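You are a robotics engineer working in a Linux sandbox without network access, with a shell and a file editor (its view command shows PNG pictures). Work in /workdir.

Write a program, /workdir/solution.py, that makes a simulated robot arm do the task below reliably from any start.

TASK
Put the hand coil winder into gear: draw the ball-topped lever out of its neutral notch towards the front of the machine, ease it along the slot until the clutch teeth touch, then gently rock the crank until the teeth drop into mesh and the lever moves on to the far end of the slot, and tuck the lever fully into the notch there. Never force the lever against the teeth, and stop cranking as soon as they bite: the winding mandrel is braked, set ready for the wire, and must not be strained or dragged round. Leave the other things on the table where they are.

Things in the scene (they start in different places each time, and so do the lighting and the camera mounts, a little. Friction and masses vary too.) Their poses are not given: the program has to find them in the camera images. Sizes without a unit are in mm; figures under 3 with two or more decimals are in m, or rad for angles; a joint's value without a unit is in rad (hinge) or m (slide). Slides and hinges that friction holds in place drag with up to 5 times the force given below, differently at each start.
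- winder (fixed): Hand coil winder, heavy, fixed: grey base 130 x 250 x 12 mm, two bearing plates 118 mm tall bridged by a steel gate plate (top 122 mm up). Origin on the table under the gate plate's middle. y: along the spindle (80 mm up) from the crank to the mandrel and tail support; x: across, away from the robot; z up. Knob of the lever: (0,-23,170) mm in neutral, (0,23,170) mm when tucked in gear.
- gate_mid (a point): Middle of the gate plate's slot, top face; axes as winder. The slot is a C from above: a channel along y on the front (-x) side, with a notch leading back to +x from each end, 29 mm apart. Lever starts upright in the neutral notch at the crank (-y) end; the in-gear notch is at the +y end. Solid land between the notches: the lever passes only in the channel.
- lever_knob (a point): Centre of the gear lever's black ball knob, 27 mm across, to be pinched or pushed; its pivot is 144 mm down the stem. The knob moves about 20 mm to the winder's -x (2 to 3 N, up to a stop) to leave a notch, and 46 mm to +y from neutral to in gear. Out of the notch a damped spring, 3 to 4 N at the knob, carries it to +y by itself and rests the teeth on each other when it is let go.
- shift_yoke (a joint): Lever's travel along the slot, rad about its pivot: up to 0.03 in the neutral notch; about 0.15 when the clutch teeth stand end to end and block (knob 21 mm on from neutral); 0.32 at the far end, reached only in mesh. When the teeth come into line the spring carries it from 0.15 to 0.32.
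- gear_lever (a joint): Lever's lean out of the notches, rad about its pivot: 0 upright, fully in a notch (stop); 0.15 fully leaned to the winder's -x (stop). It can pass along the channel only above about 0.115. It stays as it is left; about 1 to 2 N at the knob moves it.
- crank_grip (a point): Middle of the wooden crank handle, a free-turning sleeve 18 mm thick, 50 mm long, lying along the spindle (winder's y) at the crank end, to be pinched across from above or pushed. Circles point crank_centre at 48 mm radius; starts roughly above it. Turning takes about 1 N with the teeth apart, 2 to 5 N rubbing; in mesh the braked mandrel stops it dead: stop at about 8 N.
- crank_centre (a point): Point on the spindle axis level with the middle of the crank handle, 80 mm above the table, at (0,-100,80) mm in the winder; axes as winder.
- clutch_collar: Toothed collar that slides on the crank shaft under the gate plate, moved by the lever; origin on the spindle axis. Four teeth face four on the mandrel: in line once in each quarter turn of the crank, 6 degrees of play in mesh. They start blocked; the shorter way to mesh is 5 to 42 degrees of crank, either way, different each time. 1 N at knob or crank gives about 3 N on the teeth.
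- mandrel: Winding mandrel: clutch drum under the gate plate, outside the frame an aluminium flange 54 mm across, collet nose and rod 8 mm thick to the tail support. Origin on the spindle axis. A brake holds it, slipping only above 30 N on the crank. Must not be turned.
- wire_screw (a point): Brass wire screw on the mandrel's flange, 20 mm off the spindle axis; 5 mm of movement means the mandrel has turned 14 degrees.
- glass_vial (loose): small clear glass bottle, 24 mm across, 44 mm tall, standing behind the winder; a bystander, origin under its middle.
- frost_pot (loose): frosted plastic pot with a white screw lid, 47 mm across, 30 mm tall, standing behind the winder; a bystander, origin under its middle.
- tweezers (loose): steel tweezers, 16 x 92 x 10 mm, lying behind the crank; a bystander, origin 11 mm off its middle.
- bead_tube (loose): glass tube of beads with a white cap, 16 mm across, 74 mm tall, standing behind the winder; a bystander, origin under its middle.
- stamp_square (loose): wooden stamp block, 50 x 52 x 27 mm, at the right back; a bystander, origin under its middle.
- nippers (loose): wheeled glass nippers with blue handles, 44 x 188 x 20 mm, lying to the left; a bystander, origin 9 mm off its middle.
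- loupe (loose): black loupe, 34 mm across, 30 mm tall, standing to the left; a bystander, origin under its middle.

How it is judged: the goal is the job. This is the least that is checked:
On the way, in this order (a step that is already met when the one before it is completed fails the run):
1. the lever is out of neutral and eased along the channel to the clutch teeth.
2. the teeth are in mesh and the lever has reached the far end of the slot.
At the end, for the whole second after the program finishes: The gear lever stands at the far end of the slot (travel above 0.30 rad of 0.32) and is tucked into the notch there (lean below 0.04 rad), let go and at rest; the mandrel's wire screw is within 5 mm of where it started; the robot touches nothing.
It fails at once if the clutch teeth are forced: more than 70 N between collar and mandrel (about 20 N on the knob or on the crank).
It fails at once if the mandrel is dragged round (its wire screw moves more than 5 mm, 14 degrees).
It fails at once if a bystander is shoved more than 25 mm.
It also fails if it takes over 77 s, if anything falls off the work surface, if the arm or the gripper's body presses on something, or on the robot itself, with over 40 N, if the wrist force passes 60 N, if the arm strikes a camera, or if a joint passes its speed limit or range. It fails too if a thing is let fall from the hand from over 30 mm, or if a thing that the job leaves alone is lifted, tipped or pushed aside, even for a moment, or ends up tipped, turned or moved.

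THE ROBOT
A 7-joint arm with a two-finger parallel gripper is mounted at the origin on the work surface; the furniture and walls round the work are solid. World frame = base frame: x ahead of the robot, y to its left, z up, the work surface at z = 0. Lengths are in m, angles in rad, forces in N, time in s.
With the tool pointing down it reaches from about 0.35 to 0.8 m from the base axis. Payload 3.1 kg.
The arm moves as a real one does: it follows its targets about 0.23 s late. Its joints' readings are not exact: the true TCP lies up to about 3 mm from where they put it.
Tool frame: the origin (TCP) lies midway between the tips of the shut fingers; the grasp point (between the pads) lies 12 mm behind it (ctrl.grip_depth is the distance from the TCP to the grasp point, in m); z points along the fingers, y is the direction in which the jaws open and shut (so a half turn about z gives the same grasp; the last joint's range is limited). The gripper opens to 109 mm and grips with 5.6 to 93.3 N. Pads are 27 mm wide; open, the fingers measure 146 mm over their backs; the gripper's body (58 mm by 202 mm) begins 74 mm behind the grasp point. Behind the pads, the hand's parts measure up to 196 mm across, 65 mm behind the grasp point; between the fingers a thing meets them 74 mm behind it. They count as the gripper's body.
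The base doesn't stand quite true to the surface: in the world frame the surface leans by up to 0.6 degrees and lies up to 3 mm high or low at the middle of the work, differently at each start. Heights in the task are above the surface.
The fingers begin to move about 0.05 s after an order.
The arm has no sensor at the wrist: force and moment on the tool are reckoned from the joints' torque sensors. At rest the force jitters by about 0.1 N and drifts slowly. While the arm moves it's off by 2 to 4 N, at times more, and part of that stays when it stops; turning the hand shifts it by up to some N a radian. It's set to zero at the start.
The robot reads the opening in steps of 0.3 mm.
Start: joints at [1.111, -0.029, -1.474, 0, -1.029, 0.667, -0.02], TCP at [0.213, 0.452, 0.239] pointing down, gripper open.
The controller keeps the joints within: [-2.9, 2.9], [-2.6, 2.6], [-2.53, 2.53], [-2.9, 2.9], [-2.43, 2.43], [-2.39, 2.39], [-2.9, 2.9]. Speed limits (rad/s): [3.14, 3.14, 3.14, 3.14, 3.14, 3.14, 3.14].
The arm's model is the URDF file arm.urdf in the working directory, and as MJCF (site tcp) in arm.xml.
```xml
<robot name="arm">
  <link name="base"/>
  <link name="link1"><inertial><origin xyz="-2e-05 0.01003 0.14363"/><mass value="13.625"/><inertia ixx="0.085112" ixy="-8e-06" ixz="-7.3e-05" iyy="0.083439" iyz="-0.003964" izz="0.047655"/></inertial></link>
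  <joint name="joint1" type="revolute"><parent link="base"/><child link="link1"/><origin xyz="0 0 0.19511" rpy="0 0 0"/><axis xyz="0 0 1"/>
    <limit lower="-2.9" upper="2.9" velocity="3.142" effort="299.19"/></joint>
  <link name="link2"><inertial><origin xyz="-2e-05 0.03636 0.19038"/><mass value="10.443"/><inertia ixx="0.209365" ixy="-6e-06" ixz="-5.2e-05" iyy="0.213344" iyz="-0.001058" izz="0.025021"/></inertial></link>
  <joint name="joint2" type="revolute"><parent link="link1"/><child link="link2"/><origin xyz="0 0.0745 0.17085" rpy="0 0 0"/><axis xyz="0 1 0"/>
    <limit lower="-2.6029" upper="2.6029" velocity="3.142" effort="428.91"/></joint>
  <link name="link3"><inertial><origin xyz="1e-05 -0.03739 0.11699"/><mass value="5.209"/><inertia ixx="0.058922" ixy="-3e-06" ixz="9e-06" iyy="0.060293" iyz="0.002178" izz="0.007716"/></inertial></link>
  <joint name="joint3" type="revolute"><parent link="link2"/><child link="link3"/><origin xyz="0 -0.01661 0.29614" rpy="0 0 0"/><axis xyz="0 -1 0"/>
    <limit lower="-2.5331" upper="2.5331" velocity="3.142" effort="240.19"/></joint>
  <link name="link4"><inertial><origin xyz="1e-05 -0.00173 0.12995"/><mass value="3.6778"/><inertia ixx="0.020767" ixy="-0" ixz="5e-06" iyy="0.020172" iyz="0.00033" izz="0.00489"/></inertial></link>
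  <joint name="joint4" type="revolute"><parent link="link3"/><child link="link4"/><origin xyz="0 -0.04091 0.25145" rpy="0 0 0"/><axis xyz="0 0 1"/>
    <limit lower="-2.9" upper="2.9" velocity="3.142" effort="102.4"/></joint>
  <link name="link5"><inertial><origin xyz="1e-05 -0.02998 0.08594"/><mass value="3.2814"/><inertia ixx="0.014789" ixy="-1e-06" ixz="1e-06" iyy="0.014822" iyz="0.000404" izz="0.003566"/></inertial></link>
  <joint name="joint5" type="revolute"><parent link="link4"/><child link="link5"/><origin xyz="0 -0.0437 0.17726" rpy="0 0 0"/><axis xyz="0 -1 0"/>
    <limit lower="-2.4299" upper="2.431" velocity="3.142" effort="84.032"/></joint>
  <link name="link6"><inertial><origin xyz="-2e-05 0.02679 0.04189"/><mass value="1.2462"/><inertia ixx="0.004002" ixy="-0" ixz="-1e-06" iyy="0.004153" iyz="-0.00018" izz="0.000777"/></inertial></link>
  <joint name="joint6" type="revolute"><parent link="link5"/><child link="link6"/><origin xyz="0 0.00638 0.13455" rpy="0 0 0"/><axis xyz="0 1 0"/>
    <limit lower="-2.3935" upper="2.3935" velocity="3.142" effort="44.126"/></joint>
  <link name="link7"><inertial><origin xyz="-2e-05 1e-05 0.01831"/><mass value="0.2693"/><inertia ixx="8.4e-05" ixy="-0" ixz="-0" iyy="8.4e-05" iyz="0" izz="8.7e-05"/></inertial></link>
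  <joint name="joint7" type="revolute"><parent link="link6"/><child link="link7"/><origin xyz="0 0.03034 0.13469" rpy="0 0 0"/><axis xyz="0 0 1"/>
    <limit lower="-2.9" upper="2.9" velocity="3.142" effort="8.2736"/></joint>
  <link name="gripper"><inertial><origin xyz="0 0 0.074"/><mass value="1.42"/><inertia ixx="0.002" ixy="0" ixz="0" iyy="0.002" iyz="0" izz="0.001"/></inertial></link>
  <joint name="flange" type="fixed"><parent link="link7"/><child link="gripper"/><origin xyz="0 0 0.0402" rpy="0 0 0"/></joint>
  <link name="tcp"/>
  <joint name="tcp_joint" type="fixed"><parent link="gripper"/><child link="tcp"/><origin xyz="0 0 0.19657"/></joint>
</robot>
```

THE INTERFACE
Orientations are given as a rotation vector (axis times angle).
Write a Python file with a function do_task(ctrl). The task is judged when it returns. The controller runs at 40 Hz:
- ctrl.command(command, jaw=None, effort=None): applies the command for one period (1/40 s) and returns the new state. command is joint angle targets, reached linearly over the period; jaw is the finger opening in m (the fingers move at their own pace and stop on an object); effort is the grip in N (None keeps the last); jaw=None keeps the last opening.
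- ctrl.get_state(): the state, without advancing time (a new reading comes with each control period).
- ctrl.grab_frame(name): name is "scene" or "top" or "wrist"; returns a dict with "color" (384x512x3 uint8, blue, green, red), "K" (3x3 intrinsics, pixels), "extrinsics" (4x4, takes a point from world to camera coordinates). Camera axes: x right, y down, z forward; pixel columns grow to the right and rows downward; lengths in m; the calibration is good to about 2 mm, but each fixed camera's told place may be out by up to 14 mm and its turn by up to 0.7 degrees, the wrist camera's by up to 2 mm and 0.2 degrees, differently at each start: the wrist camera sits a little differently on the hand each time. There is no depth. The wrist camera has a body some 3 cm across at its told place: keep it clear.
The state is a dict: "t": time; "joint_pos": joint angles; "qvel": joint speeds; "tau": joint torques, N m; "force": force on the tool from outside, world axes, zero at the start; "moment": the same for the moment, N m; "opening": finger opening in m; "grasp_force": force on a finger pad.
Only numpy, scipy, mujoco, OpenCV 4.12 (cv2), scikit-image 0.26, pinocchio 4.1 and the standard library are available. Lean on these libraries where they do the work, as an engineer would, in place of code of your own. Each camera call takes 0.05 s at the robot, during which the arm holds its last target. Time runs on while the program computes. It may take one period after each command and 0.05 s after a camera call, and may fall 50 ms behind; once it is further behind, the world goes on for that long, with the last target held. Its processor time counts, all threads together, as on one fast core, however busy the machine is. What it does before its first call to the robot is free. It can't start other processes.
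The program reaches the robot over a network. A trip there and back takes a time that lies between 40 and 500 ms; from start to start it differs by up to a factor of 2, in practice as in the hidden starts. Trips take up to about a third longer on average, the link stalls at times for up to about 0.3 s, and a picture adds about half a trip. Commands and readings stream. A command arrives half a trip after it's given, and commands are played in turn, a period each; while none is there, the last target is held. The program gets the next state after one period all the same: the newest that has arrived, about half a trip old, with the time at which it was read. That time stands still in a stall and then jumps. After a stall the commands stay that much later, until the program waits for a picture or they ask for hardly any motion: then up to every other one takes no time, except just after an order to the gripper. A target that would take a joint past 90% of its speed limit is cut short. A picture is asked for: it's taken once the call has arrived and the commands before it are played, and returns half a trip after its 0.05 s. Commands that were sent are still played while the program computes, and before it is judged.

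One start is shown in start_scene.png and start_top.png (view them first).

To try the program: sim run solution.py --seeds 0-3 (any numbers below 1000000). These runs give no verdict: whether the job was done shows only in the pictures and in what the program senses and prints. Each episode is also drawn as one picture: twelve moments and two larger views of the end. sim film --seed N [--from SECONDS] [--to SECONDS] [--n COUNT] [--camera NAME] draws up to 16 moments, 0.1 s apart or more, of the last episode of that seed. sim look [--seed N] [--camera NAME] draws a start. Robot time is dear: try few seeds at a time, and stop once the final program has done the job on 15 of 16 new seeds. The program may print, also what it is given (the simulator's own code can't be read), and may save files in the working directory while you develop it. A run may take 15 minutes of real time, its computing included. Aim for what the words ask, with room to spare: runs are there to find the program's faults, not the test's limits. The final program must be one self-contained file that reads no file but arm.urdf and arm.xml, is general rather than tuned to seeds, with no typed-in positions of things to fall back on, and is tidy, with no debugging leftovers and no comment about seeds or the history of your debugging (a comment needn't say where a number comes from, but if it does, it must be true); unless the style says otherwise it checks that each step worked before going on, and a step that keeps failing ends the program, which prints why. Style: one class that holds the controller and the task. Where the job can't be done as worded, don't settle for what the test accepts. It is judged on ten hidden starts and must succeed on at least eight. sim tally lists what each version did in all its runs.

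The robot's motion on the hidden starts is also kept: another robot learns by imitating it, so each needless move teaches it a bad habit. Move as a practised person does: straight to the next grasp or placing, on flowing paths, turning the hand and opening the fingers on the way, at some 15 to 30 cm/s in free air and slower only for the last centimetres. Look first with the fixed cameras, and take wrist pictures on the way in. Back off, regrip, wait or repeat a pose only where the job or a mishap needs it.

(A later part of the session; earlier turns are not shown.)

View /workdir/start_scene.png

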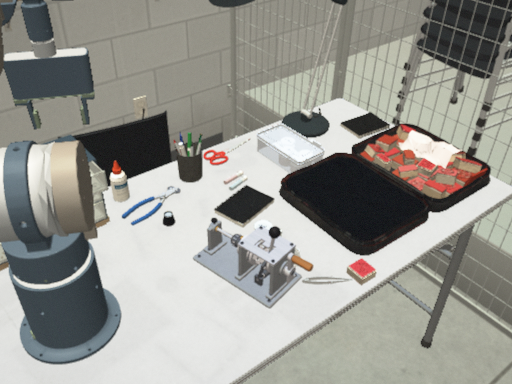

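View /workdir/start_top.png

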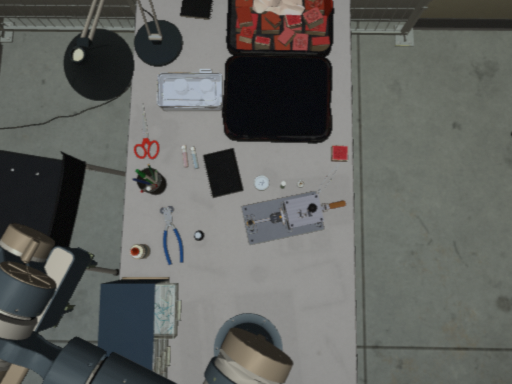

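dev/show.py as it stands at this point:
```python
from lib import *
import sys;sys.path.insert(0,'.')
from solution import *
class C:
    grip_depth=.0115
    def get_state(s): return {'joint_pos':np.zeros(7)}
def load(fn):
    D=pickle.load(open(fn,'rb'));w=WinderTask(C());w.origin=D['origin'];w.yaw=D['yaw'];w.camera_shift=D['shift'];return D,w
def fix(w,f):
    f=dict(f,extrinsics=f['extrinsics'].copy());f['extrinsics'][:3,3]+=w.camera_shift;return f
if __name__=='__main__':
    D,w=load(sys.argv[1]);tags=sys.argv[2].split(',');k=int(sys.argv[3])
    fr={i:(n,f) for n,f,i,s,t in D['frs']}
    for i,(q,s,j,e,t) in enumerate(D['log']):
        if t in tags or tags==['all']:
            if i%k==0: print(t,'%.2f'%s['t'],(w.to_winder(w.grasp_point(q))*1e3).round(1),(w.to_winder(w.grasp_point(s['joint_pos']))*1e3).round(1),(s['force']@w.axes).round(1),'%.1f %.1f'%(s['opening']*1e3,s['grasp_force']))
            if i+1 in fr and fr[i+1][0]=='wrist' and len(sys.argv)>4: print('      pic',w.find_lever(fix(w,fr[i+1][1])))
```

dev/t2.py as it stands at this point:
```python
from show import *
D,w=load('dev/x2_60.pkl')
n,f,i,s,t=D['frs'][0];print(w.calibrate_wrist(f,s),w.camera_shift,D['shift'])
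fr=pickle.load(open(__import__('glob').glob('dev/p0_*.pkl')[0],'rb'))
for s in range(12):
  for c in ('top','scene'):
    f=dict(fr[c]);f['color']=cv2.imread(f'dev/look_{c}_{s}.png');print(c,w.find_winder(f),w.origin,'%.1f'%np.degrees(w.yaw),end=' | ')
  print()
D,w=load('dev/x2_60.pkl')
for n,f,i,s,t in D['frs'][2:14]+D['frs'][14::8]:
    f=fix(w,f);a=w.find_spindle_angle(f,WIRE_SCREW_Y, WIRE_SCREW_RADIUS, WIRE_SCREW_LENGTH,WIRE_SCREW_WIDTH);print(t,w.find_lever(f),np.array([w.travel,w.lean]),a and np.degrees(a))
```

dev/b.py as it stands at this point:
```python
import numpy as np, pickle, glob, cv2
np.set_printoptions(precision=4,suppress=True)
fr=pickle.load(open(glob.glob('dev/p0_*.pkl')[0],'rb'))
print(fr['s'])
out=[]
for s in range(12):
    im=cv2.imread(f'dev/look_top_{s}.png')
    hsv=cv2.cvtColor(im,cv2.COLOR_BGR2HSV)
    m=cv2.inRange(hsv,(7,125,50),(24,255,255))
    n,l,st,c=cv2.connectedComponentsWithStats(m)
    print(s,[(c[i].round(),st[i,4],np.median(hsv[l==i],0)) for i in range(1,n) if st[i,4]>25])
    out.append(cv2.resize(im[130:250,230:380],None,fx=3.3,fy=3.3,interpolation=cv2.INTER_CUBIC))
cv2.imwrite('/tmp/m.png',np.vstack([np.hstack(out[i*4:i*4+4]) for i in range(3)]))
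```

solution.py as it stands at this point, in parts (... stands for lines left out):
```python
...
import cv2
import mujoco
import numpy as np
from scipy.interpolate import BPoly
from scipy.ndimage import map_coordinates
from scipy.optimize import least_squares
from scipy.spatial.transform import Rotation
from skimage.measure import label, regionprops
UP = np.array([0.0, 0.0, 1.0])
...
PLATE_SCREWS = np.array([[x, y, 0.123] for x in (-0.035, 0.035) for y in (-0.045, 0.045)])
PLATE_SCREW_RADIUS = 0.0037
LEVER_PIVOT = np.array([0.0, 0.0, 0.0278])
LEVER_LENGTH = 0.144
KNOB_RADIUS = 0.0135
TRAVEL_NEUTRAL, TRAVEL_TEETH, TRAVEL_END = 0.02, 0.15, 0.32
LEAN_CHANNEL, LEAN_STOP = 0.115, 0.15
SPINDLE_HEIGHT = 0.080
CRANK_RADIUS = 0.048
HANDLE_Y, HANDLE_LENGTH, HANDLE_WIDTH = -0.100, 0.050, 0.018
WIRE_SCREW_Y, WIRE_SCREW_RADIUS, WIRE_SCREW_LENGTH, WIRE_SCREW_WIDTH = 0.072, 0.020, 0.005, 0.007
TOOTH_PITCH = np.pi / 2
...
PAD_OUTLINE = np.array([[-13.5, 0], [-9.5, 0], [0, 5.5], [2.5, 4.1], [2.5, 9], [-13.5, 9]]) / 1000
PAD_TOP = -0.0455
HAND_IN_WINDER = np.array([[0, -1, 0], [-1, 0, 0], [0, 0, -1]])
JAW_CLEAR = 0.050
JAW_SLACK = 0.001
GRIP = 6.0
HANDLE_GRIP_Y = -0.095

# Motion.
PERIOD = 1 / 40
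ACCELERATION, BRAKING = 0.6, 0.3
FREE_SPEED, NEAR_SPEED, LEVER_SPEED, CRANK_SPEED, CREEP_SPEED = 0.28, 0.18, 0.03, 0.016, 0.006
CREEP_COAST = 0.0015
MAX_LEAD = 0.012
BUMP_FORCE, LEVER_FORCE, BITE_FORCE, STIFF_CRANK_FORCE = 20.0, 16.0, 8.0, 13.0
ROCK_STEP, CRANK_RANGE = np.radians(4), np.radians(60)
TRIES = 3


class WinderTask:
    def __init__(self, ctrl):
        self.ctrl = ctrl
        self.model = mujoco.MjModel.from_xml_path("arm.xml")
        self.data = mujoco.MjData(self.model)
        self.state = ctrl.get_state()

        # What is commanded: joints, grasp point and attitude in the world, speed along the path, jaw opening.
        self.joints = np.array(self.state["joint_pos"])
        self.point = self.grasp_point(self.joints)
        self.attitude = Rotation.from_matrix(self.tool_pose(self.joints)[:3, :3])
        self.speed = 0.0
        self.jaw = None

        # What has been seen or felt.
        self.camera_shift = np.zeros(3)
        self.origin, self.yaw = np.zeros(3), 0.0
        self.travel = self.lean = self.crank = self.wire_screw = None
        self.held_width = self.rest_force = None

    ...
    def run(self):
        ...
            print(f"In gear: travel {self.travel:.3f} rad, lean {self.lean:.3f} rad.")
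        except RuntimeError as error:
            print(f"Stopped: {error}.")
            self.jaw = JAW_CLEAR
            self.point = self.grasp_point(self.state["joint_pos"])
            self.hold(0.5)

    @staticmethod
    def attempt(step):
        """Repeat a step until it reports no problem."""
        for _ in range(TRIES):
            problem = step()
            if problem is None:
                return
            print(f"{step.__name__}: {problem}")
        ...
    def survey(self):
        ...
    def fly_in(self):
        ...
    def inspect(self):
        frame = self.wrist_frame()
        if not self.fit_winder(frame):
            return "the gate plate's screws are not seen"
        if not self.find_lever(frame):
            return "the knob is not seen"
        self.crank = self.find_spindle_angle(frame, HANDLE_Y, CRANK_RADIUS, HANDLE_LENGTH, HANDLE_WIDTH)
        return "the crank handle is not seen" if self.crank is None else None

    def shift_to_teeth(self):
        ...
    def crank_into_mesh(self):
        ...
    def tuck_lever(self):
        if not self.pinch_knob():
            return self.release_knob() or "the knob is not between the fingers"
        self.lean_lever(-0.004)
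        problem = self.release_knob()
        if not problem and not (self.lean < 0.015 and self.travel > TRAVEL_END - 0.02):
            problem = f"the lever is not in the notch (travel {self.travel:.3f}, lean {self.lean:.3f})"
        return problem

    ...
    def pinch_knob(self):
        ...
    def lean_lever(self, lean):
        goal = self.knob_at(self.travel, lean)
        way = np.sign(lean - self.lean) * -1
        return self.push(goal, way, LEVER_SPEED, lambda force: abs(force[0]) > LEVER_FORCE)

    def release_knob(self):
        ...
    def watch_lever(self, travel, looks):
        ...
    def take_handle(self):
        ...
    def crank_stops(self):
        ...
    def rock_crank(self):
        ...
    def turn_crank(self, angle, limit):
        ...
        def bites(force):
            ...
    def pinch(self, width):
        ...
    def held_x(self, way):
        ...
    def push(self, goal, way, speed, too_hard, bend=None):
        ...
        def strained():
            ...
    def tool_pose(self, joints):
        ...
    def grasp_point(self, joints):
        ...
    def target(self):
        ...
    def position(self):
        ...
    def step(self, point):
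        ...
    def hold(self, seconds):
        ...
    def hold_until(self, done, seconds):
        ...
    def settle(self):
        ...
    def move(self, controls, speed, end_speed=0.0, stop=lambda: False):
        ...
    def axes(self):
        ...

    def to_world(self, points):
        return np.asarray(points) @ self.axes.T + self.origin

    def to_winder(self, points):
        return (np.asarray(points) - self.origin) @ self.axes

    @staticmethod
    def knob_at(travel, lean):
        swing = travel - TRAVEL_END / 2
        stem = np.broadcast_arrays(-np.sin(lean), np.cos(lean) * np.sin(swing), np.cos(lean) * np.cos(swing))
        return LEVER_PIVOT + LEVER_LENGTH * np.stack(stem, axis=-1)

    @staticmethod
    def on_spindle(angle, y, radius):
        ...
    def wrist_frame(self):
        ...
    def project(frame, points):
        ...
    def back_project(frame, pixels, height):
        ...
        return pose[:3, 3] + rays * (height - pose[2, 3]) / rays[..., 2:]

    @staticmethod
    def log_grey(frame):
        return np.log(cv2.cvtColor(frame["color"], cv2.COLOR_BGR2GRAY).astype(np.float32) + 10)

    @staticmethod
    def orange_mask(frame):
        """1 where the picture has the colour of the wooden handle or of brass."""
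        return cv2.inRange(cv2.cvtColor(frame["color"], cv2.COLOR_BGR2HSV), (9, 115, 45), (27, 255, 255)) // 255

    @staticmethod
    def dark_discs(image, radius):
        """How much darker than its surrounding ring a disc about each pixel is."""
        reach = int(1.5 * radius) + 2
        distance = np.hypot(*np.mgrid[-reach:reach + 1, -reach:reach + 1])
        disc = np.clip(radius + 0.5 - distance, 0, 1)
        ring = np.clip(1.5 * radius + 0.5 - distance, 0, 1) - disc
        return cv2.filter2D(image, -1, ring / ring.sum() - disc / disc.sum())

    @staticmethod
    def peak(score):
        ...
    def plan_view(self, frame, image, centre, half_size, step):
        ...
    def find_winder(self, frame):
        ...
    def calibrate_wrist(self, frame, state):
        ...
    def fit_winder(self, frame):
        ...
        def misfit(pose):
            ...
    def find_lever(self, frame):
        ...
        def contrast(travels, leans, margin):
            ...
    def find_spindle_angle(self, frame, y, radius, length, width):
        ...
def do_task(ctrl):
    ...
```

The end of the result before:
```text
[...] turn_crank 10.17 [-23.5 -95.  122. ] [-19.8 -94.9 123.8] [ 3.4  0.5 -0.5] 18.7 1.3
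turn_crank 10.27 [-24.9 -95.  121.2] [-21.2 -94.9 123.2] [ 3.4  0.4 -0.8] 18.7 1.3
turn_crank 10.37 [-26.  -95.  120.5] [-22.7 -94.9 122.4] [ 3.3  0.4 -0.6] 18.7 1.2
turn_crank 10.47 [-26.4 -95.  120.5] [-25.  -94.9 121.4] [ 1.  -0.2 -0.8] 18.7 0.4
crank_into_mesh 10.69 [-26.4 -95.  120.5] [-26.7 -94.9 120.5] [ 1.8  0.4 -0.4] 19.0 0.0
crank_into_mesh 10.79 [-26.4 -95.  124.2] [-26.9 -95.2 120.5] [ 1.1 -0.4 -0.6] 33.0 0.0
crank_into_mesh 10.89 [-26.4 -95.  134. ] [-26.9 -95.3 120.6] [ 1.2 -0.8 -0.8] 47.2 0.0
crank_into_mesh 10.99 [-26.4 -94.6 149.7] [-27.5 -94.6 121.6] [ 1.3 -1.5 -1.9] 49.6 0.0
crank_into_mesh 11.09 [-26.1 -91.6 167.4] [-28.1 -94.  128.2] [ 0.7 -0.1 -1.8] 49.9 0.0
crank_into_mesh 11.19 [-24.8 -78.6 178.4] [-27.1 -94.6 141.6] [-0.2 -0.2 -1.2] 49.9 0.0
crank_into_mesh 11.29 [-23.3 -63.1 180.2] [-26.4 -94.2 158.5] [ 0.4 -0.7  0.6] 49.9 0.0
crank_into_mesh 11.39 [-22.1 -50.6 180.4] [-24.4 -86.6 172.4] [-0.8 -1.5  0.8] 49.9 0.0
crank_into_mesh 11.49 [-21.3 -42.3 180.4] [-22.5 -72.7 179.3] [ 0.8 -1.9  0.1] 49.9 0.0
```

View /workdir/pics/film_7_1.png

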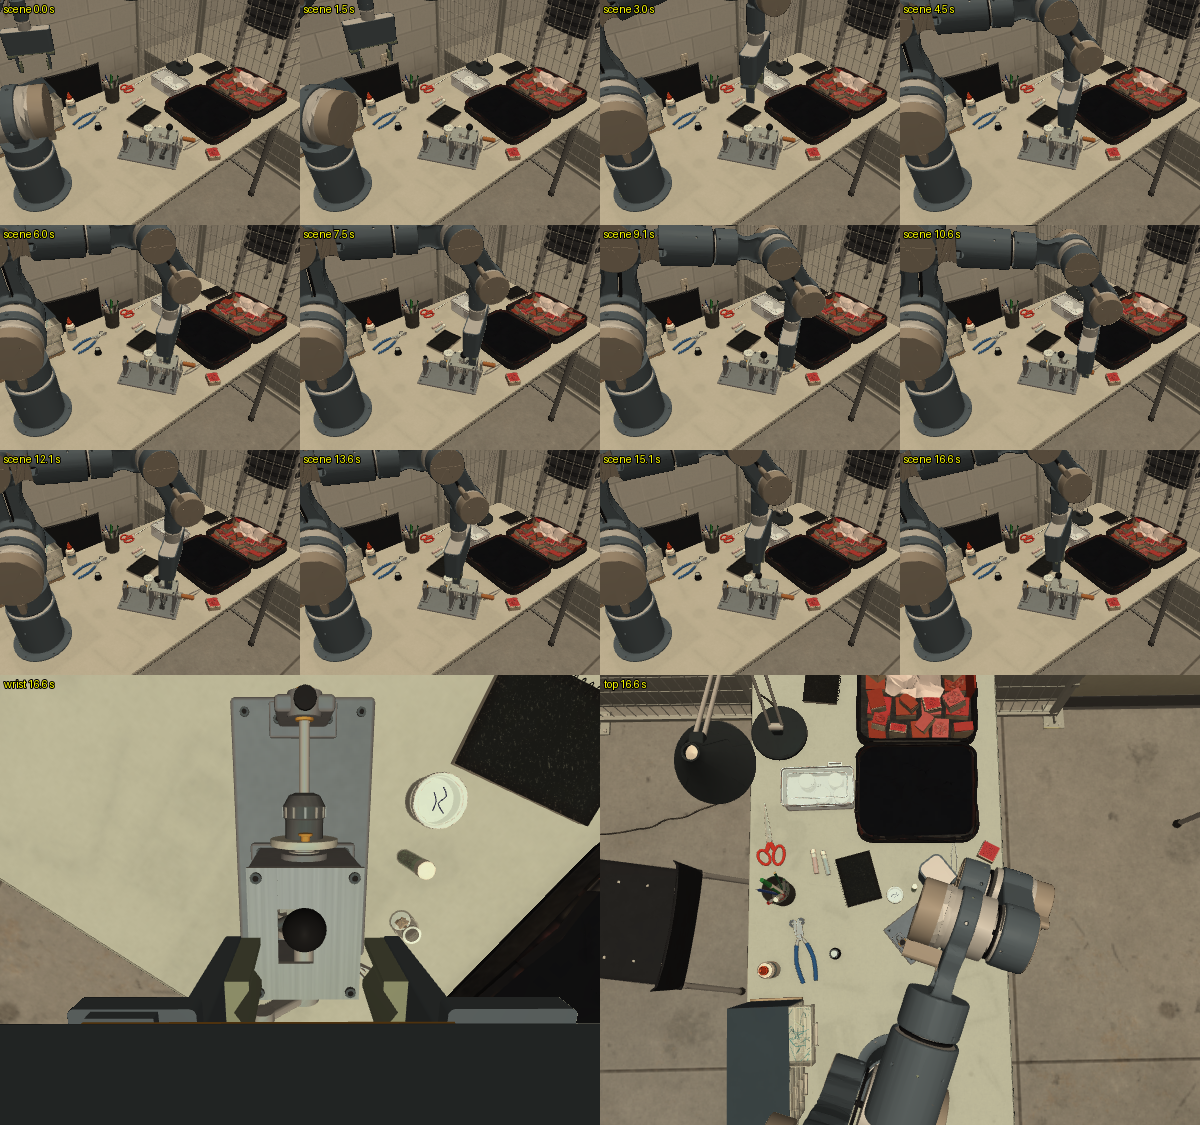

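```bash
cd /workdir; python - <<'E'
s=open('solution.py').read()
s=s.replace("        self.lean_lever(-0.004)\n","        self.lean_lever(self.upright - 0.004)\n        self.hold(LAG)\n")
s=s.replace("self.lean < 0.015 and","self.lean < self.upright + 0.015 and")
s=s.replace('''            return "the knob is not seen"
        self.crank =''','''            return "the knob is not seen"
        self.upright = self.lean
        self.crank =''')
s=s.replace("self.travel = self.lean = self.crank","self.travel = self.lean = self.upright = self.crank")
s=s.replace("PERIOD = 1 / 40\n","PERIOD, LAG = 1 / 40, 0.25\n")
s=s.replace("20.0, 16.0, 8.0, 13.0","20.0, 16.0, 8.0, 11.0")
s=s.replace("way = np.sign(lean - self.lean) * -1","way = np.sign(self.lean - lean)")
open('solution.py','w').write(s)
E
for s in $(seq 100 139); do for c in top wrist; do p=$(sim look --seed $s --camera $c | sed 's/picture: //'); mv $p dev/look_${c}_$s.png; done; done
cat > dev/t3.py <<'E'
from show import *
D,w=load('dev/x2_60.pkl')
n,f0,i,st,t=D['frs'][0];top=D['frs'][1][1]
out=[]
for s in range(100,140):
    f=dict(top,color=cv2.imread(f'dev/look_top_{s}.png'));ok=w.find_winder(f)
    im=f['color'].copy()
    for u in w.project(f,w.to_world(np.vstack([PLATE_SCREWS,w.knob_at(.02,0),[0,-.1,.128]]))): cv2.circle(im,tuple(np.round(u).astype(int)),1,(0,255,0),-1)
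    out.append(cv2.resize(im[130:250,250:378],None,fx=2,fy=2))
    print(s,ok,w.origin,'%.1f'%np.degrees(w.yaw),w.calibrate_wrist(dict(f0,color=cv2.imread(f'dev/look_wrist_{s}.png')),st),w.camera_shift*1e3)
cv2.imwrite('/tmp/m3.png',np.vstack([np.hstack(out[i*8:i*8+8]) for i in range(5)]))
E
python dev/t3.py
```

View /tmp/m3.png

```text
100 True [ 0.4509 -0.1376  0.    ] 34.6 True [2.0231 2.138  0.5951]
101 True [ 0.4895 -0.1372  0.    ] 20.9 True [2.3927 2.0152 0.5609]
102 True [ 0.4574 -0.1777  0.    ] 18.6 True [ 1.7514 -1.0082 -0.2809]
103 True [ 0.442  -0.1674  0.    ] 36.0 True [3.0472 1.6006 0.4454]
104 True [ 0.4484 -0.206   0.    ] 15.8 True [1.7016 2.0739 0.5773]
105 True [ 0.4934 -0.1494  0.    ] 24.4 True [3.9617 0.6018 0.1672]
106 True [ 0.4353 -0.1553  0.    ] 34.0 True [2.2831 1.051  0.2924]
107 True [ 0.4774 -0.1727  0.    ] 31.5 True [2.581  0.3875 0.1076]
108 True [ 0.4742 -0.1747  0.    ] 30.7 True [1.9043 1.5439 0.4297]
109 True [ 0.4158 -0.1684  0.    ] 31.0 True [4.0357 0.4632 0.1286]
110 True [ 0.422  -0.1387  0.    ] 18.2 True [2.3082 1.9067 0.5307]
111 True [ 0.4525 -0.1712  0.    ] 13.2 True [2.5181 1.6466 0.4582]
112 True [ 0.4328 -0.1621  0.    ] 5.5 True [3.3229 0.6805 0.1891]
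113 True [ 0.4969 -0.1523  0.    ] 39.3 True [ 2.3719 -0.8556 -0.2385]
114 True [ 0.486  -0.1902  0.    ] 29.2 True [2.112  0.8325 0.2316]
115 True [ 0.4762 -0.1658  0.    ] 34.4 True [ 1.9308 -1.0757 -0.2997]
116 False [ 0.4762 -0.1658  0.    ] 34.4 True [ 1.0772 -1.0469 -0.2916]
117 True [ 0.486  -0.2009  0.    ] 37.0 True [ 2.1958 -0.8768 -0.2444]
118 True [ 0.489 -0.128  0.   ] 11.7 True [1.43   0.227  0.0631]
119 True [ 0.4784 -0.1413  0.    ] 36.8 True [2.7084 3.174  0.8835]
120 True [ 0.4564 -0.1403  0.    ] 21.4 True [1.1365 0.2443 0.0679]
121 True [ 0.4335 -0.1542  0.    ] 21.6 True [3.3019 0.0024 0.0003]
122 True [ 0.4739 -0.1618  0.    ] 18.3 True [2.4848 0.7457 0.2074]
123 True [ 0.4618 -0.138   0.    ] 13.8 True [2.0326 1.1782 0.3278]
124 True [ 0.4719 -0.1623  0.    ] 31.8 True [2.2346 1.6146 0.4494]
125 True [ 0.4945 -0.1699  0.    ] 21.4 True [2.8725 0.7785 0.2165]
126 True [ 0.4456 -0.125   0.    ] 38.9 True [1.5019 1.0159 0.2827]
127 True [ 0.4478 -0.1908  0.    ] 37.4 True [1.4794 0.8852 0.2463]
128 True [ 0.454 -0.137  0.   ] 13.6 True [ 3.2056 -0.5449 -0.1521]
129 True [ 0.4441 -0.1769  0.    ] 34.3 True [1.2611 1.2463 0.3469]
130 True [ 0.4593 -0.15    0.    ] 17.9 True [3.8799 1.551  0.4315]
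131 True [ 0.4915 -0.1591  0.    ] 35.5 True [ 1.4029 -0.2465 -0.0688]
132 True [ 0.4498 -0.1294  0.    ] 35.1 True [2.7726 1.0994 0.3058]
133 True [ 0.497 -0.164  0.   ] 27.0 True [ 2.2198 -0.0241 -0.0069]
134 True [ 0.4877 -0.18    0.    ] 33.0 True [ 0.7502 -0.6894 -0.1921]
135 True [ 0.4852 -0.1755  0.    ] 38.4 True [1.6632 0.1631 0.0452]
136 True [ 0.4436 -0.1778  0.    ] 17.1 True [ 0.4503 -0.1907 -0.0532]
137 True [ 0.5078 -0.1835  0.    ] 28.5 True [ 2.8295 -1.1092 -0.3091]
138 True [ 0.4623 -0.1425  0.    ] 36.2 True [-0.2848  0.1018  0.0284]
139 True [ 0.4392 -0.1624  0.    ] 6.5 True [1.6737 2.2226 0.6187]
```

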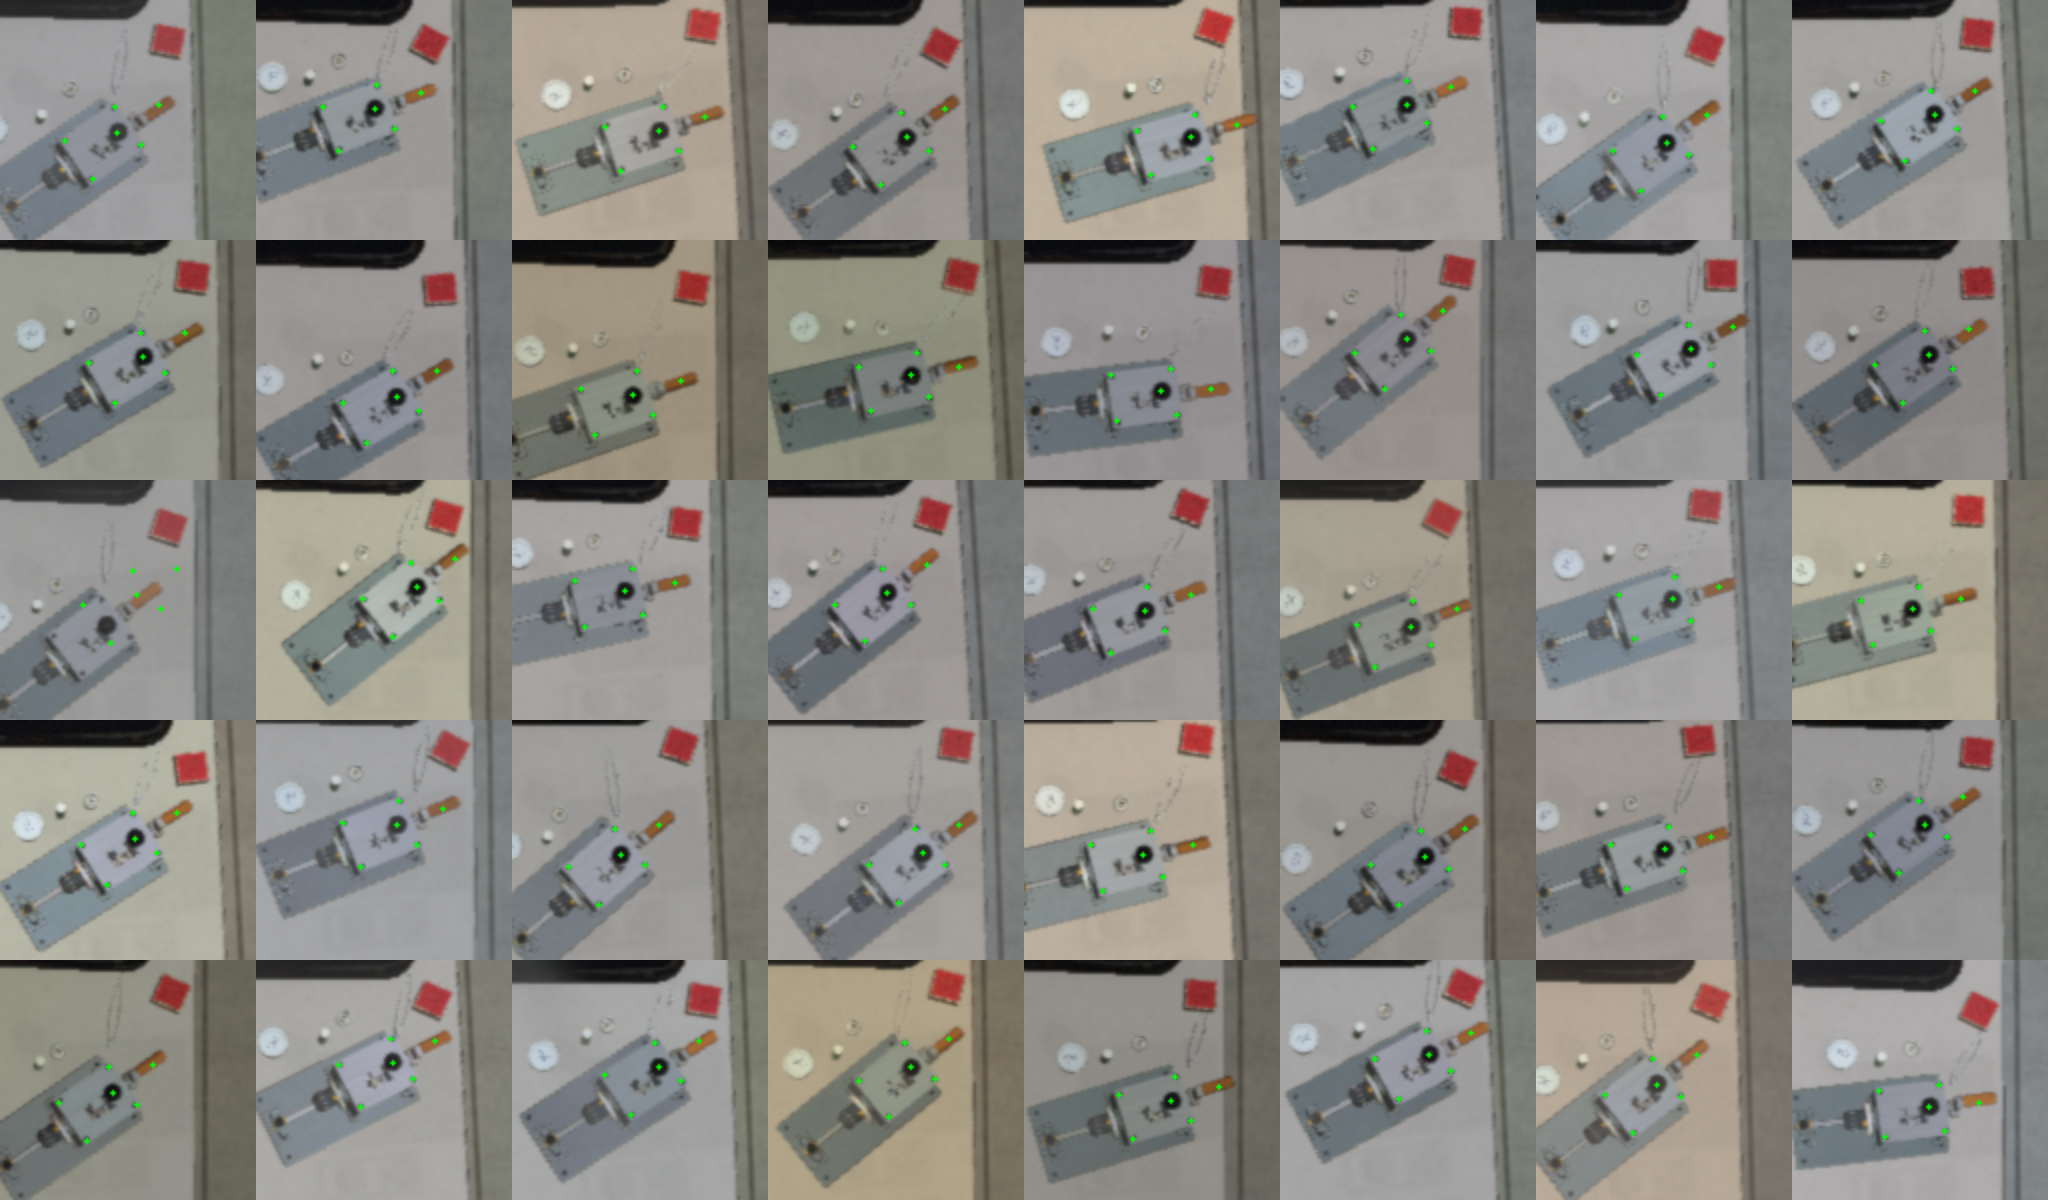

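```bash
cd /workdir; python - <<'E'
s=open('solution.py').read()
a=s.index("    def orange_mask");b=s.index("    @staticmethod\n    def dark_discs")
s=s[:a]+'''    def orange_mask(frame):
        """1 where the picture has the colour of the wooden handle or of brass, whatever the light's tint and glare."""
        sample = frame["color"][::8, ::8].reshape(-1, 3)
        brightness = sample.sum(axis=1)
        white = np.median(sample[brightness >= np.percentile(brightness, 60)], axis=0)
        blue, green, red = cv2.split(frame["color"] / white.astype(np.float32))
        chroma = red - blue
        return ((chroma > 0.25) & (green - blue > 0.27 * chroma) & (green - blue < 0.85 * chroma)).astype(np.uint8)

'''+s[b:]
open('solution.py','w').write(s)
E
cat > dev/t4.py <<'E'
from show import *
import glob
D,w=load('dev/x2_60.pkl')
top=D['frs'][1][1];fr=pickle.load(open(glob.glob('dev/p0_*.pkl')[0],'rb'))
r=[]
for s in list(range(12))+list(range(100,140)):
    f=dict(top,color=cv2.imread(f'dev/look_top_{s}.png'));ok=w.find_winder(f);print(s,ok,(w.origin[:2]*1e3).round(),'%.0f'%np.degrees(w.yaw),end=' | ')
print()
for s in range(12):
    f=dict(fr['scene'],color=cv2.imread(f'dev/look_scene_{s}.png'));ok=w.find_winder(f);print(s,ok,(w.origin[:2]*1e3).round(),'%.0f'%np.degrees(w.yaw),end=' | ')
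print()
out=[]
for fn in glob.glob('dev/x3_*.pkl'):
    D,w=load(fn);o,y=w.origin.copy(),w.yaw
    W=[f for n,f,i,s,t in D['frs'] if n=='wrist']
    for gain,add in [(1,0),(.85,45),(.65,0),(1.4,0)]:
        F=[fix(w,dict(f,color=cv2.convertScaleAbs(f['color'],alpha=gain,beta=add))) for f in W]
        w.origin,w.yaw=o+(.015,-.02,0),y+.1
        print(gain,add,w.fit_winder(F[1]),((w.origin-o)*1e3).round(1),np.round(np.degrees([w.find_spindle_angle(F[1],HANDLE_Y, CRANK_RADIUS, HANDLE_LENGTH, HANDLE_WIDTH) or np.nan,w.find_spindle_angle(F[2],WIRE_SCREW_Y, WIRE_SCREW_RADIUS, WIRE_SCREW_LENGTH,WIRE_SCREW_WIDTH) or np.nan]),1),[(w.find_lever(f),round(float(w.travel),3),round(float(w.lean),3)) for f in F[1:]])
    t=time.time();m=w.orange_mask(W[1]);print(time.time()-t)
    out.append(np.vstack([W[3]['color'],W[1]['color']//2+m[...,None]*127]))
cv2.imwrite('/tmp/m3.png',np.hstack(out))
E
python dev/t4.py
```

View /tmp/m3.png

```text
0 True [ 471. -195.] 6 | 1 True [ 498. -141.] 37 | 2 True [ 468. -178.] 11 | 3 True [ 490. -145.] 29 | 4 True [ 440. -142.] 20 | 5 True [ 444. -151.] 20 | 6 True [ 473. -134.] 24 | 7 True [ 450. -167.] 13 | 8 True [ 458. -131.] 34 | 9 True [ 499. -191.] 30 | 10 True [ 469. -118.] 11 | 11 True [ 424. -172.] 6 | 100 True [ 451. -137.] 32 | 101 True [ 490. -137.] 20 | 102 True [ 458. -178.] 18 | 103 True [ 442. -167.] 35 | 104 True [ 448. -206.] 16 | 105 True [ 494. -149.] 23 | 106 True [ 435. -155.] 34 | 107 True [ 477. -173.] 33 | 108 True [ 475. -174.] 29 | 109 True [ 416. -168.] 31 | 110 True [ 422. -139.] 18 | 111 True [ 452. -171.] 13 | 112 True [ 433. -162.] 6 | 113 True [ 497. -152.] 38 | 114 True [ 486. -190.] 28 | 115 True [ 476. -166.] 34 | 116 True [ 431. -121.] 36 | 117 True [ 486. -201.] 37 | 118 True [ 489. -128.] 12 | 119 True [ 478. -142.] 38 | 120 True [ 457. -140.] 20 | 121 True [ 434. -154.] 21 | 122 True [ 474. -162.] 19 | 123 True [ 462. -138.] 14 | 124 True [ 472. -162.] 32 | 125 True [ 494. -170.] 22 | 126 True [ 446. -125.]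 39 | 127 True [ 448. -191.] 37 | 128 True [ 454. -137.] 13 | 129 True [ 444. -177.] 34 | 130 True [ 460. -150.] 17 | 131 True [ 492. -159.] 35 | 132 True [ 450. -129.] 34 | 133 True [ 498. -164.] 25 | 134 True [ 488. -180.] 33 | 135 True [ 485. -176.] 39 | 136 True [ 444. -178.] 16 | 137 True [ 508. -183.] 28 | 138 True [ 462. -143.] 38 | 139 True [ 439. -163.] 7 | 
0 True [ 473. -187.] 4 | 1 True [ 435. -183.] 34 | 2 True [ 432. -185.] 2 | 3 True [ 447. -186.] 20 | 4 True [ 428. -160.] 13 | 5 True [ 389. -206.] 16 | 6 True [ 420. -185.] 21 | 7 True [ 392. -209.] 11 | 8 True [ 411. -168.] 28 | 9 True [ 467. -209.] 30 | 10 True [ 435. -152.] 4 | 11 True [ 416. -210.] -0 | 
1 0 True [ 0. -0. -0.] [-6.2  3.2] [(True, 0.018, -0.003), (True, 0.146, 0.145), (True, 0.247, 0.144), (True, 0.323, 0.144), (True, 0.321, 0.003)]
0.85 45 True [ 0. -0. -0.] [-6.5  2.8] [(True, 0.017, -0.004), (True, 0.146, 0.144), (True, 0.247, 0.142), (True, 0.324, 0.144), (True, 0.32, 0.005)]
0.65 0 True [ 0. -0. -0.] [-6.2  3. ] [(True, 0.018, -0.003), (True, 0.146, 0.145), (True, 0.247, 0.144), (True, 0.324, 0.144), (True, 0.321, 0.003)]
1.4 0 True [ 0. -0. -0.] [-6.2  3.2] [(True, 0.018, -0.003), (True, 0.146, 0.145), (True, 0.248, 0.14), (True, 0.323, 0.145), (True, 0.321, 0.004)]
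0.005763530731201172
1 0 True [-0. -0. -0.] [ 1.5 12.5] [(True, 0.018, 0.001), (True, 0.148, 0.151), (True, 0.281, 0.149), (True, 0.33, 0.151), (True, 0.323, 0.003)]
0.85 45 True [0. 0. 0.] [ 1.6 13.6] [(True, 0.019, 0.001), (True, 0.147, 0.153), (True, 0.28, 0.151), (True, 0.329, 0.152), (True, 0.323, 0.003)]
0.65 0 True [-0. -0. -0.] [ 1.5 12.6] [(True, 0.018, 0.001), (True, 0.147, 0.153), (True, 0.28, 0.149), (True, 0.33, 0.153), (True, 0.323, 0.003)]
1.4 0 True [-0. -0. -0.] [ 1.5 12.8] [(True, 0.018, 0.001), (True, 0.148, 0.151), (True, 0.281, 0.149), (True, 0.33, 0.151), (True, 0.323, 0.002)]
0.005675792694091797
1 0 True [ 0.  0. -0.] [ 4.  24.4] [(True, 0.019, -0.001), (True, 0.147, 0.143), (True, 0.301, 0.139), (True, 0.323, 0.143), (True, 0.323, 0.004)]
0.85 45 True [ 0.  0. -0.] [ 4.1 24.6] [(True, 0.02, -0.002), (True, 0.147, 0.144), (True, 0.3, 0.14), (True, 0.324, 0.144), (True, 0.322, 0.005)]
0.65 0 True [ 0.  0. -0.] [ 4.  24.4] [(True, 0.019, -0.001), (True, 0.147, 0.143), (True, 0.301, 0.139), (True, 0.323, 0.144), (True, 0.323, 0.004)]
1.4 0 True [ 0.  0. -0.] [ 4.  24.4] [(True, 0.019, -0.001), (True, 0.147, 0.143), (True, 0.301, 0.139), (True, 0.324, 0.143), (True, 0.323, 0.004)]
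0.005807399749755859
```

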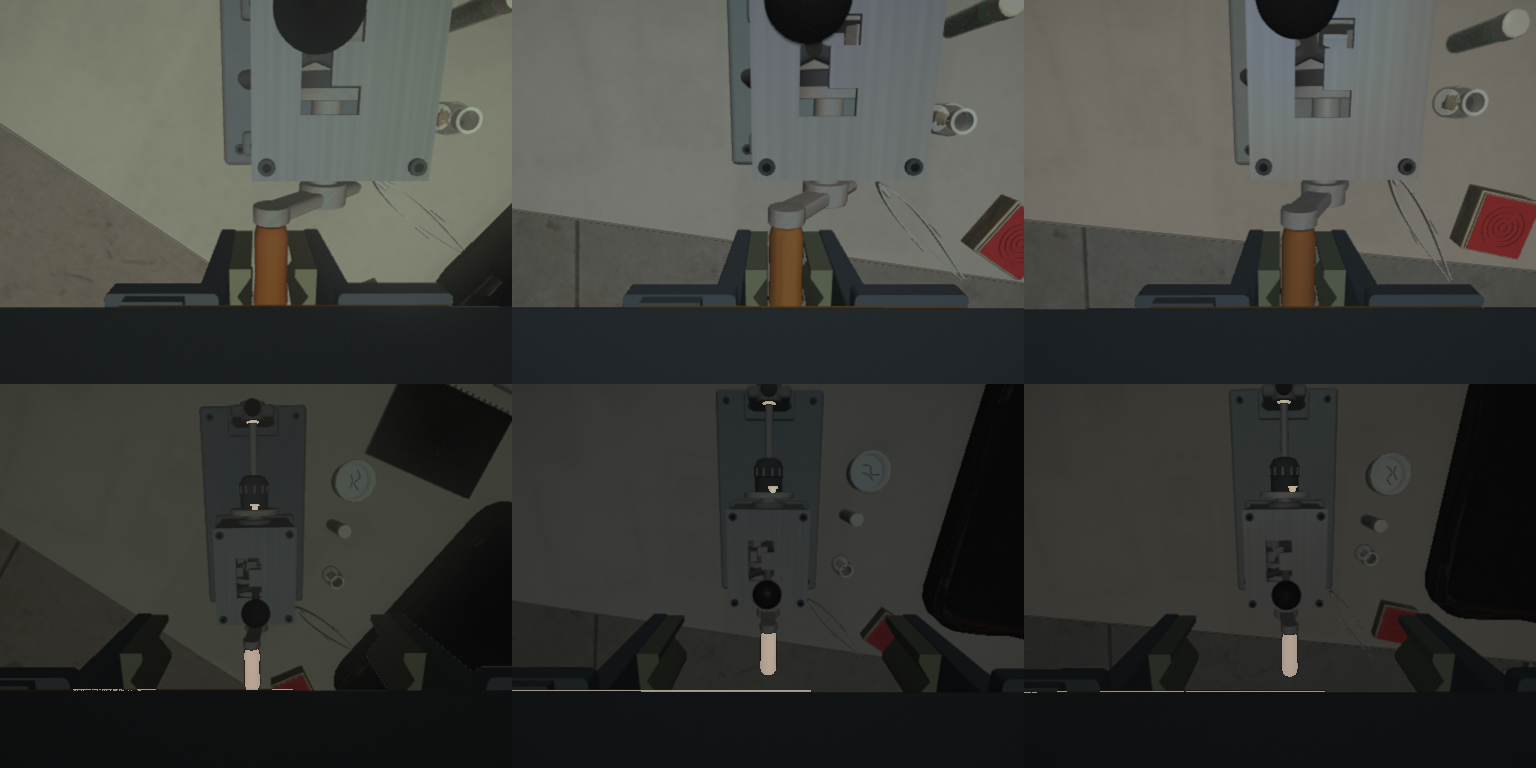

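```bash
cd /workdir; cat > dev/fa.py <<'E'
_o=WinderTask.crank_stops
def cs(self):
    if self.wire_screw is not None and not hasattr(self,'inj'):
        self.inj=1
        self.wire_screw = self.wire_screw-np.radians(18) if self.wire_screw>np.radians(20) else None
    return _o(self)
WinderTask.crank_stops=cs
E
cat solution.py dev/rec.py dev/fa.py <(sed "s/'x3'/'x4'/" dev/x3.py) > dev/p4.py; sim run dev/p4.py --seeds 0; sim run dev/p4.py --seeds 2; python dev/show.py dev/x4_6*.pkl turn_crank,rock_crank,crank_into_mesh 3 p
```

```text
seed 0: ran (17.72 s)
  peaks (forces smoothed over 0.04 s; joint_speed as a share of its limit): {'wrist_N': 13.44, 'joint_speed': 0.31}
  printed:
     0.00- 3.36 fly_in [] None lever [0 0] crank 0.0 screw 0.0
     3.36- 3.49 inspect [] None lever [ 0.018 -0.001] crank 4.4 screw 0.0
     3.49- 4.92 pinch_knob [] True lever [ 0.018 -0.001] crank 4.4 screw 0.0
     4.92- 6.27 lean_lever [0.143] True lever [ 0.018 -0.001] crank 4.4 screw 0.0
     7.12- 7.40 release_knob [] None lever [0.145 0.143] crank 4.4 screw 24.6
     7.40- 9.10 take_handle [] True lever [0.145 0.143] crank 4.4 screw 24.6
     9.10-11.20 turn_crank [-0.67  8.  ] False lever [0.145 0.143] crank -24.0 screw 6.6
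     9.10-11.39 rock_crank [] None lever [0.327 0.137] crank -24.0 screw 6.6
     7.40-12.40 crank_into_mesh [] None lever [0.324 0.141] crank -24.0 screw 6.6
    12.40-13.60 pinch_knob [] True lever [0.324 0.141] crank -24.0 screw 6.6
    13.60-14.85 lean_lever [-0.005] True lever [0.324 0.141] crank -24.0 screw 6.6
    15.10-15.38 release_knob [] None lever [ 0.321 -0.004] crank -24.0 screw 6.6
    In gear: travel 0.321 rad, lean -0.004 rad.
    [0.0028 0.0021 0.0006]
    dev/x4_60.pkl
seed 0 drawn, picture: /workdir/pics/film_8_0.png
1 run
seed 2: ran (20.23 s)
  peaks (forces smoothed over 0.04 s; joint_speed as a share of its limit): {'wrist_N': 9.48, 'joint_speed': 0.33}
  printed:
     0.00- 3.31 fly_in [] None lever [0 0] crank 0.0 screw 0.0
     3.31- 3.42 inspect [] None lever [0.018 0.001] crank 1.8 screw 0.0
     3.42- 4.83 pinch_knob [] True lever [0.018 0.001] crank 1.8 screw 0.0
     4.83- 5.83 lean_lever [0.143] True lever [0.018 0.001] crank 1.8 screw 0.0
     6.65- 6.92 release_knob [] None lever [0.148 0.151] crank 1.8 screw 12.9
     6.92- 8.57 take_handle [] True lever [0.148 0.151] crank 1.8 screw 12.9
     8.57- 8.59 turn_crank [0.031 8.   ] True lever [0.148 0.151] crank 1.8 screw 0.0
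     8.93- 9.48 turn_crank [-0.039  8.   ] True lever [0.151 0.151] crank -0.7 screw 0.0
     9.82-10.07 turn_crank [-0.109  8.   ] True lever [0.153 0.152] crank -4.7 screw 0.0
    10.42-10.71 turn_crank [-0.179  8.   ] True lever [0.152 0.152] crank -8.5 screw 0.0
    11.06-11.38 turn_crank [-0.249  8.   ] True lever [0.153 0.152] crank -12.7 screw 0.0
    11.72-12.05 turn_crank [-0.319  8.   ] True lever [0.151 0.151] crank -16.8 screw 0.0
    12.39-12.72 turn_crank [-0.388  8.   ] True lever [0.15 0.15] crank -20.5 screw 0.0
    13.06-13.38 turn_crank [-0.458  8.   ] True lever [0.15  0.151] crank -24.6 screw 0.0
    13.72-14.05 turn_crank [-0.528  8.   ] True lever [0.151 0.15 ] crank -29.1 screw 0.0
     8.57-14.16 rock_crank [] None lever [0.226 0.152] crank -29.1 screw 0.0
     6.92-15.18 crank_into_mesh [] None lever [0.331 0.152] crank -29.1 screw 0.0
    15.18-16.32 pinch_knob [] True lever [0.331 0.152] crank -29.1 screw 0.0
    16.32-17.43 lean_lever [-0.003] True lever [0.331 0.152] crank -29.1 screw 0.0
    17.68-17.94 release_knob [] None lever [0.323 0.002] crank -29.1 screw 12.5
    In gear: travel 0.323 rad, lean 0.002 rad.
    [0.0025 0.0019 0.0005]
    dev/x4_85.pkl
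seed 2 drawn, picture: /workdir/pics/film_9_2.png
1 run
turn_crank 9.15 [  2.9 -95.  127.9] [  3.9 -95.2 128.4] [-5.1  0.4  0.5] 17.8 6.0
turn_crank 9.22 [  1.7 -95.  128. ] [  3.9 -95.2 128.4] [-5.2  0.3  0.5] 18.1 0.0
turn_crank 9.30 [  0.5 -95.  128. ] [  3.7 -95.1 128.1] [-4.9  0.1  0.4] 18.7 0.0
turn_crank 9.38 [ -0.7 -95.  128. ] [  3.5 -94.9 127.5] [-4.2  0.3  0.5] 18.7 0.2
turn_crank 9.45 [ -1.9 -95.  128. ] [  3.4 -94.9 127. ] [-3.6 -0.6 -0.2] 18.7 0.7
turn_crank 9.53 [ -3.1 -95.  127.9] [  3.1 -94.9 127.3] [-1.6 -0.2 -0.6] 18.7 1.2
turn_crank 9.60 [ -4.3 -95.  127.9] [  1.7 -94.9 127.8] [-2.4 -0.5 -0.1] 18.7 1.2
turn_crank 9.68 [ -5.5 -95.  127.8] [  0.2 -95.  128.1] [-2.6 -1.2  0.1] 18.7 1.2
turn_crank 9.74 [ -6.7 -95.  127.6] [ -0.8 -94.9 128.1] [-2.  -1.  -0.3] 18.7 1.2
turn_crank 9.82 [ -7.9 -95.  127.5] [ -2.1 -95.  128. ] [-1.6 -1.3  0.2] 18.7 1.2
turn_crank 9.90 [ -9.1 -95.  127.3] [ -3.4 -94.9 127.9] [-1.8 -1.3  0.7] 18.7 1.2
turn_crank 9.97 [-10.2 -95.  127. ] [ -4.7 -94.9 127.8] [-2.1 -1.9  0.9] 18.7 1.1
turn_crank 10.05 [-11.4 -95.  126.8] [ -6.  -94.9 127.7] [-2.4 -1.1  0.5] 18.7 1.1
turn_crank 10.12 [-12.6 -95.  126.5] [ -7.2 -94.9 127.6] [-1.5 -0.4  0.8] 18.7 1.1
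turn_crank 10.20 [-13.7 -95.  126.2] [ -8.4 -94.9 127.4] [-1.6 -1.   0.3] 18.7 1.1
turn_crank 10.28 [-14.9 -95.  125.8] [ -9.6 -94.9 127.2] [-1.4 -1.7  0.3] 18.7 1.1
turn_crank 10.35 [-16.  -95.  125.4] [-10.7 -94.9 126.9] [-1.5 -1.5  0.6] 18.7 1.1
turn_crank 10.43 [-17.1 -95.  125. ] [-12.1 -95.  126.6] [-1.3 -0.7  0.5] 18.7 1.1
turn_crank 10.50 [-18.3 -95.  124.6] [-13.3 -94.9 126.3] [-1.4 -0.1  0.1] 18.7 1.1
turn_crank 10.57 [-19.4 -95.  124.1] [-15.  -94.7 125.9] [-3.4 -0.3  0.5] 18.7 0.4
turn_crank 10.65 [-20.5 -95.  123.6] [-16.5 -94.6 125.3] [-2.5 -0.5  0.6] 18.7 0.4
turn_crank 10.72 [-21.5 -95.  123.1] [-17.4 -94.7 125. ] [-2.4  0.1  1. ] 18.7 0.4
turn_crank 10.80 [-22.6 -95.  122.5] [-18.4 -94.7 124.6] [-2.8  0.5  0.9] 18.7 0.4
turn_crank 10.88 [-23.7 -95.  122. ] [-19.4 -94.7 124.2] [-3.2  1.1  1.2] 18.7 0.6
turn_crank 10.95 [-24.7 -95.  121.3] [-19.7 -94.7 123.8] [-0.3  2.7  0.7] 18.7 1.6
turn_crank 11.03 [-25.7 -95.  120.7] [-19.9 -94.8 123.5] [2.  4.1 0.7] 19.0 2.8
turn_crank 11.10 [-26.7 -95.  120.1] [-20.  -94.8 123.2] [3.4 4.6 0.5] 19.0 3.7
turn_crank 11.18 [-27.7 -95.  119.4] [-20.2 -94.8 122.8] [4.7 5.2 0.3] 19.0 4.5
      pic True
crank_into_mesh 11.43 [-20.2 -94.8 122.8] [-21.1 -94.8 121.6] [ 6.2  6.9 -1.2] 20.5 5.8
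crank_into_mesh 11.52 [-20.2 -94.8 123.2] [-20.5 -94.7 122.5] [ 1.5  4.  -0.6] 20.2 2.1
crank_into_mesh 11.59 [-20.2 -94.8 126.6] [-22.8 -95.2 122.4] [-5.   0.9 -0.5] 30.3 0.0
crank_into_mesh 11.67 [-20.2 -94.8 133.3] [-22.4 -95.  122.3] [-4.3  1.3 -0.7] 43.7 0.0
crank_into_mesh 11.74 [-20.2 -94.7 143.4] [-22.  -95.  122.8] [-4.2  0.4 -1. ] 48.7 0.0
crank_into_mesh 11.82 [-20.1 -94.  156.5] [-21.5 -94.8 124.6] [-3.6  0.7 -1.9] 49.6 0.0
crank_into_mesh 11.89 [-20.1 -90.8 169.6] [-21.9 -94.3 128.8] [-3.3  0.3 -2.8] 49.9 0.0
crank_into_mesh 11.97 [-20.  -80.8 178. ] [-21.8 -94.  137.1] [-3.7  0.7 -3.2] 49.9 0.0
crank_into_mesh 12.04 [-19.9 -68.6 180.1] [-20.7 -94.2 149. ] [-4.7 -0.2 -2.3] 49.9 0.0
crank_into_mesh 12.11 [-19.8 -58.  180.6] [-19.7 -93.1 160.5] [-3.9 -0.5  0.6] 49.9 0.0
crank_into_mesh 12.19 [-19.7 -49.2 180.6] [-18.6 -86.7 172.3] [-4.  -1.1 -0.9] 49.9 0.0
crank_into_mesh 12.27 [-19.6 -42.3 180.6] [-18.1 -76.9 178.4] [-5.6  0.6 -0.1] 49.9 0.0
      pic True
```

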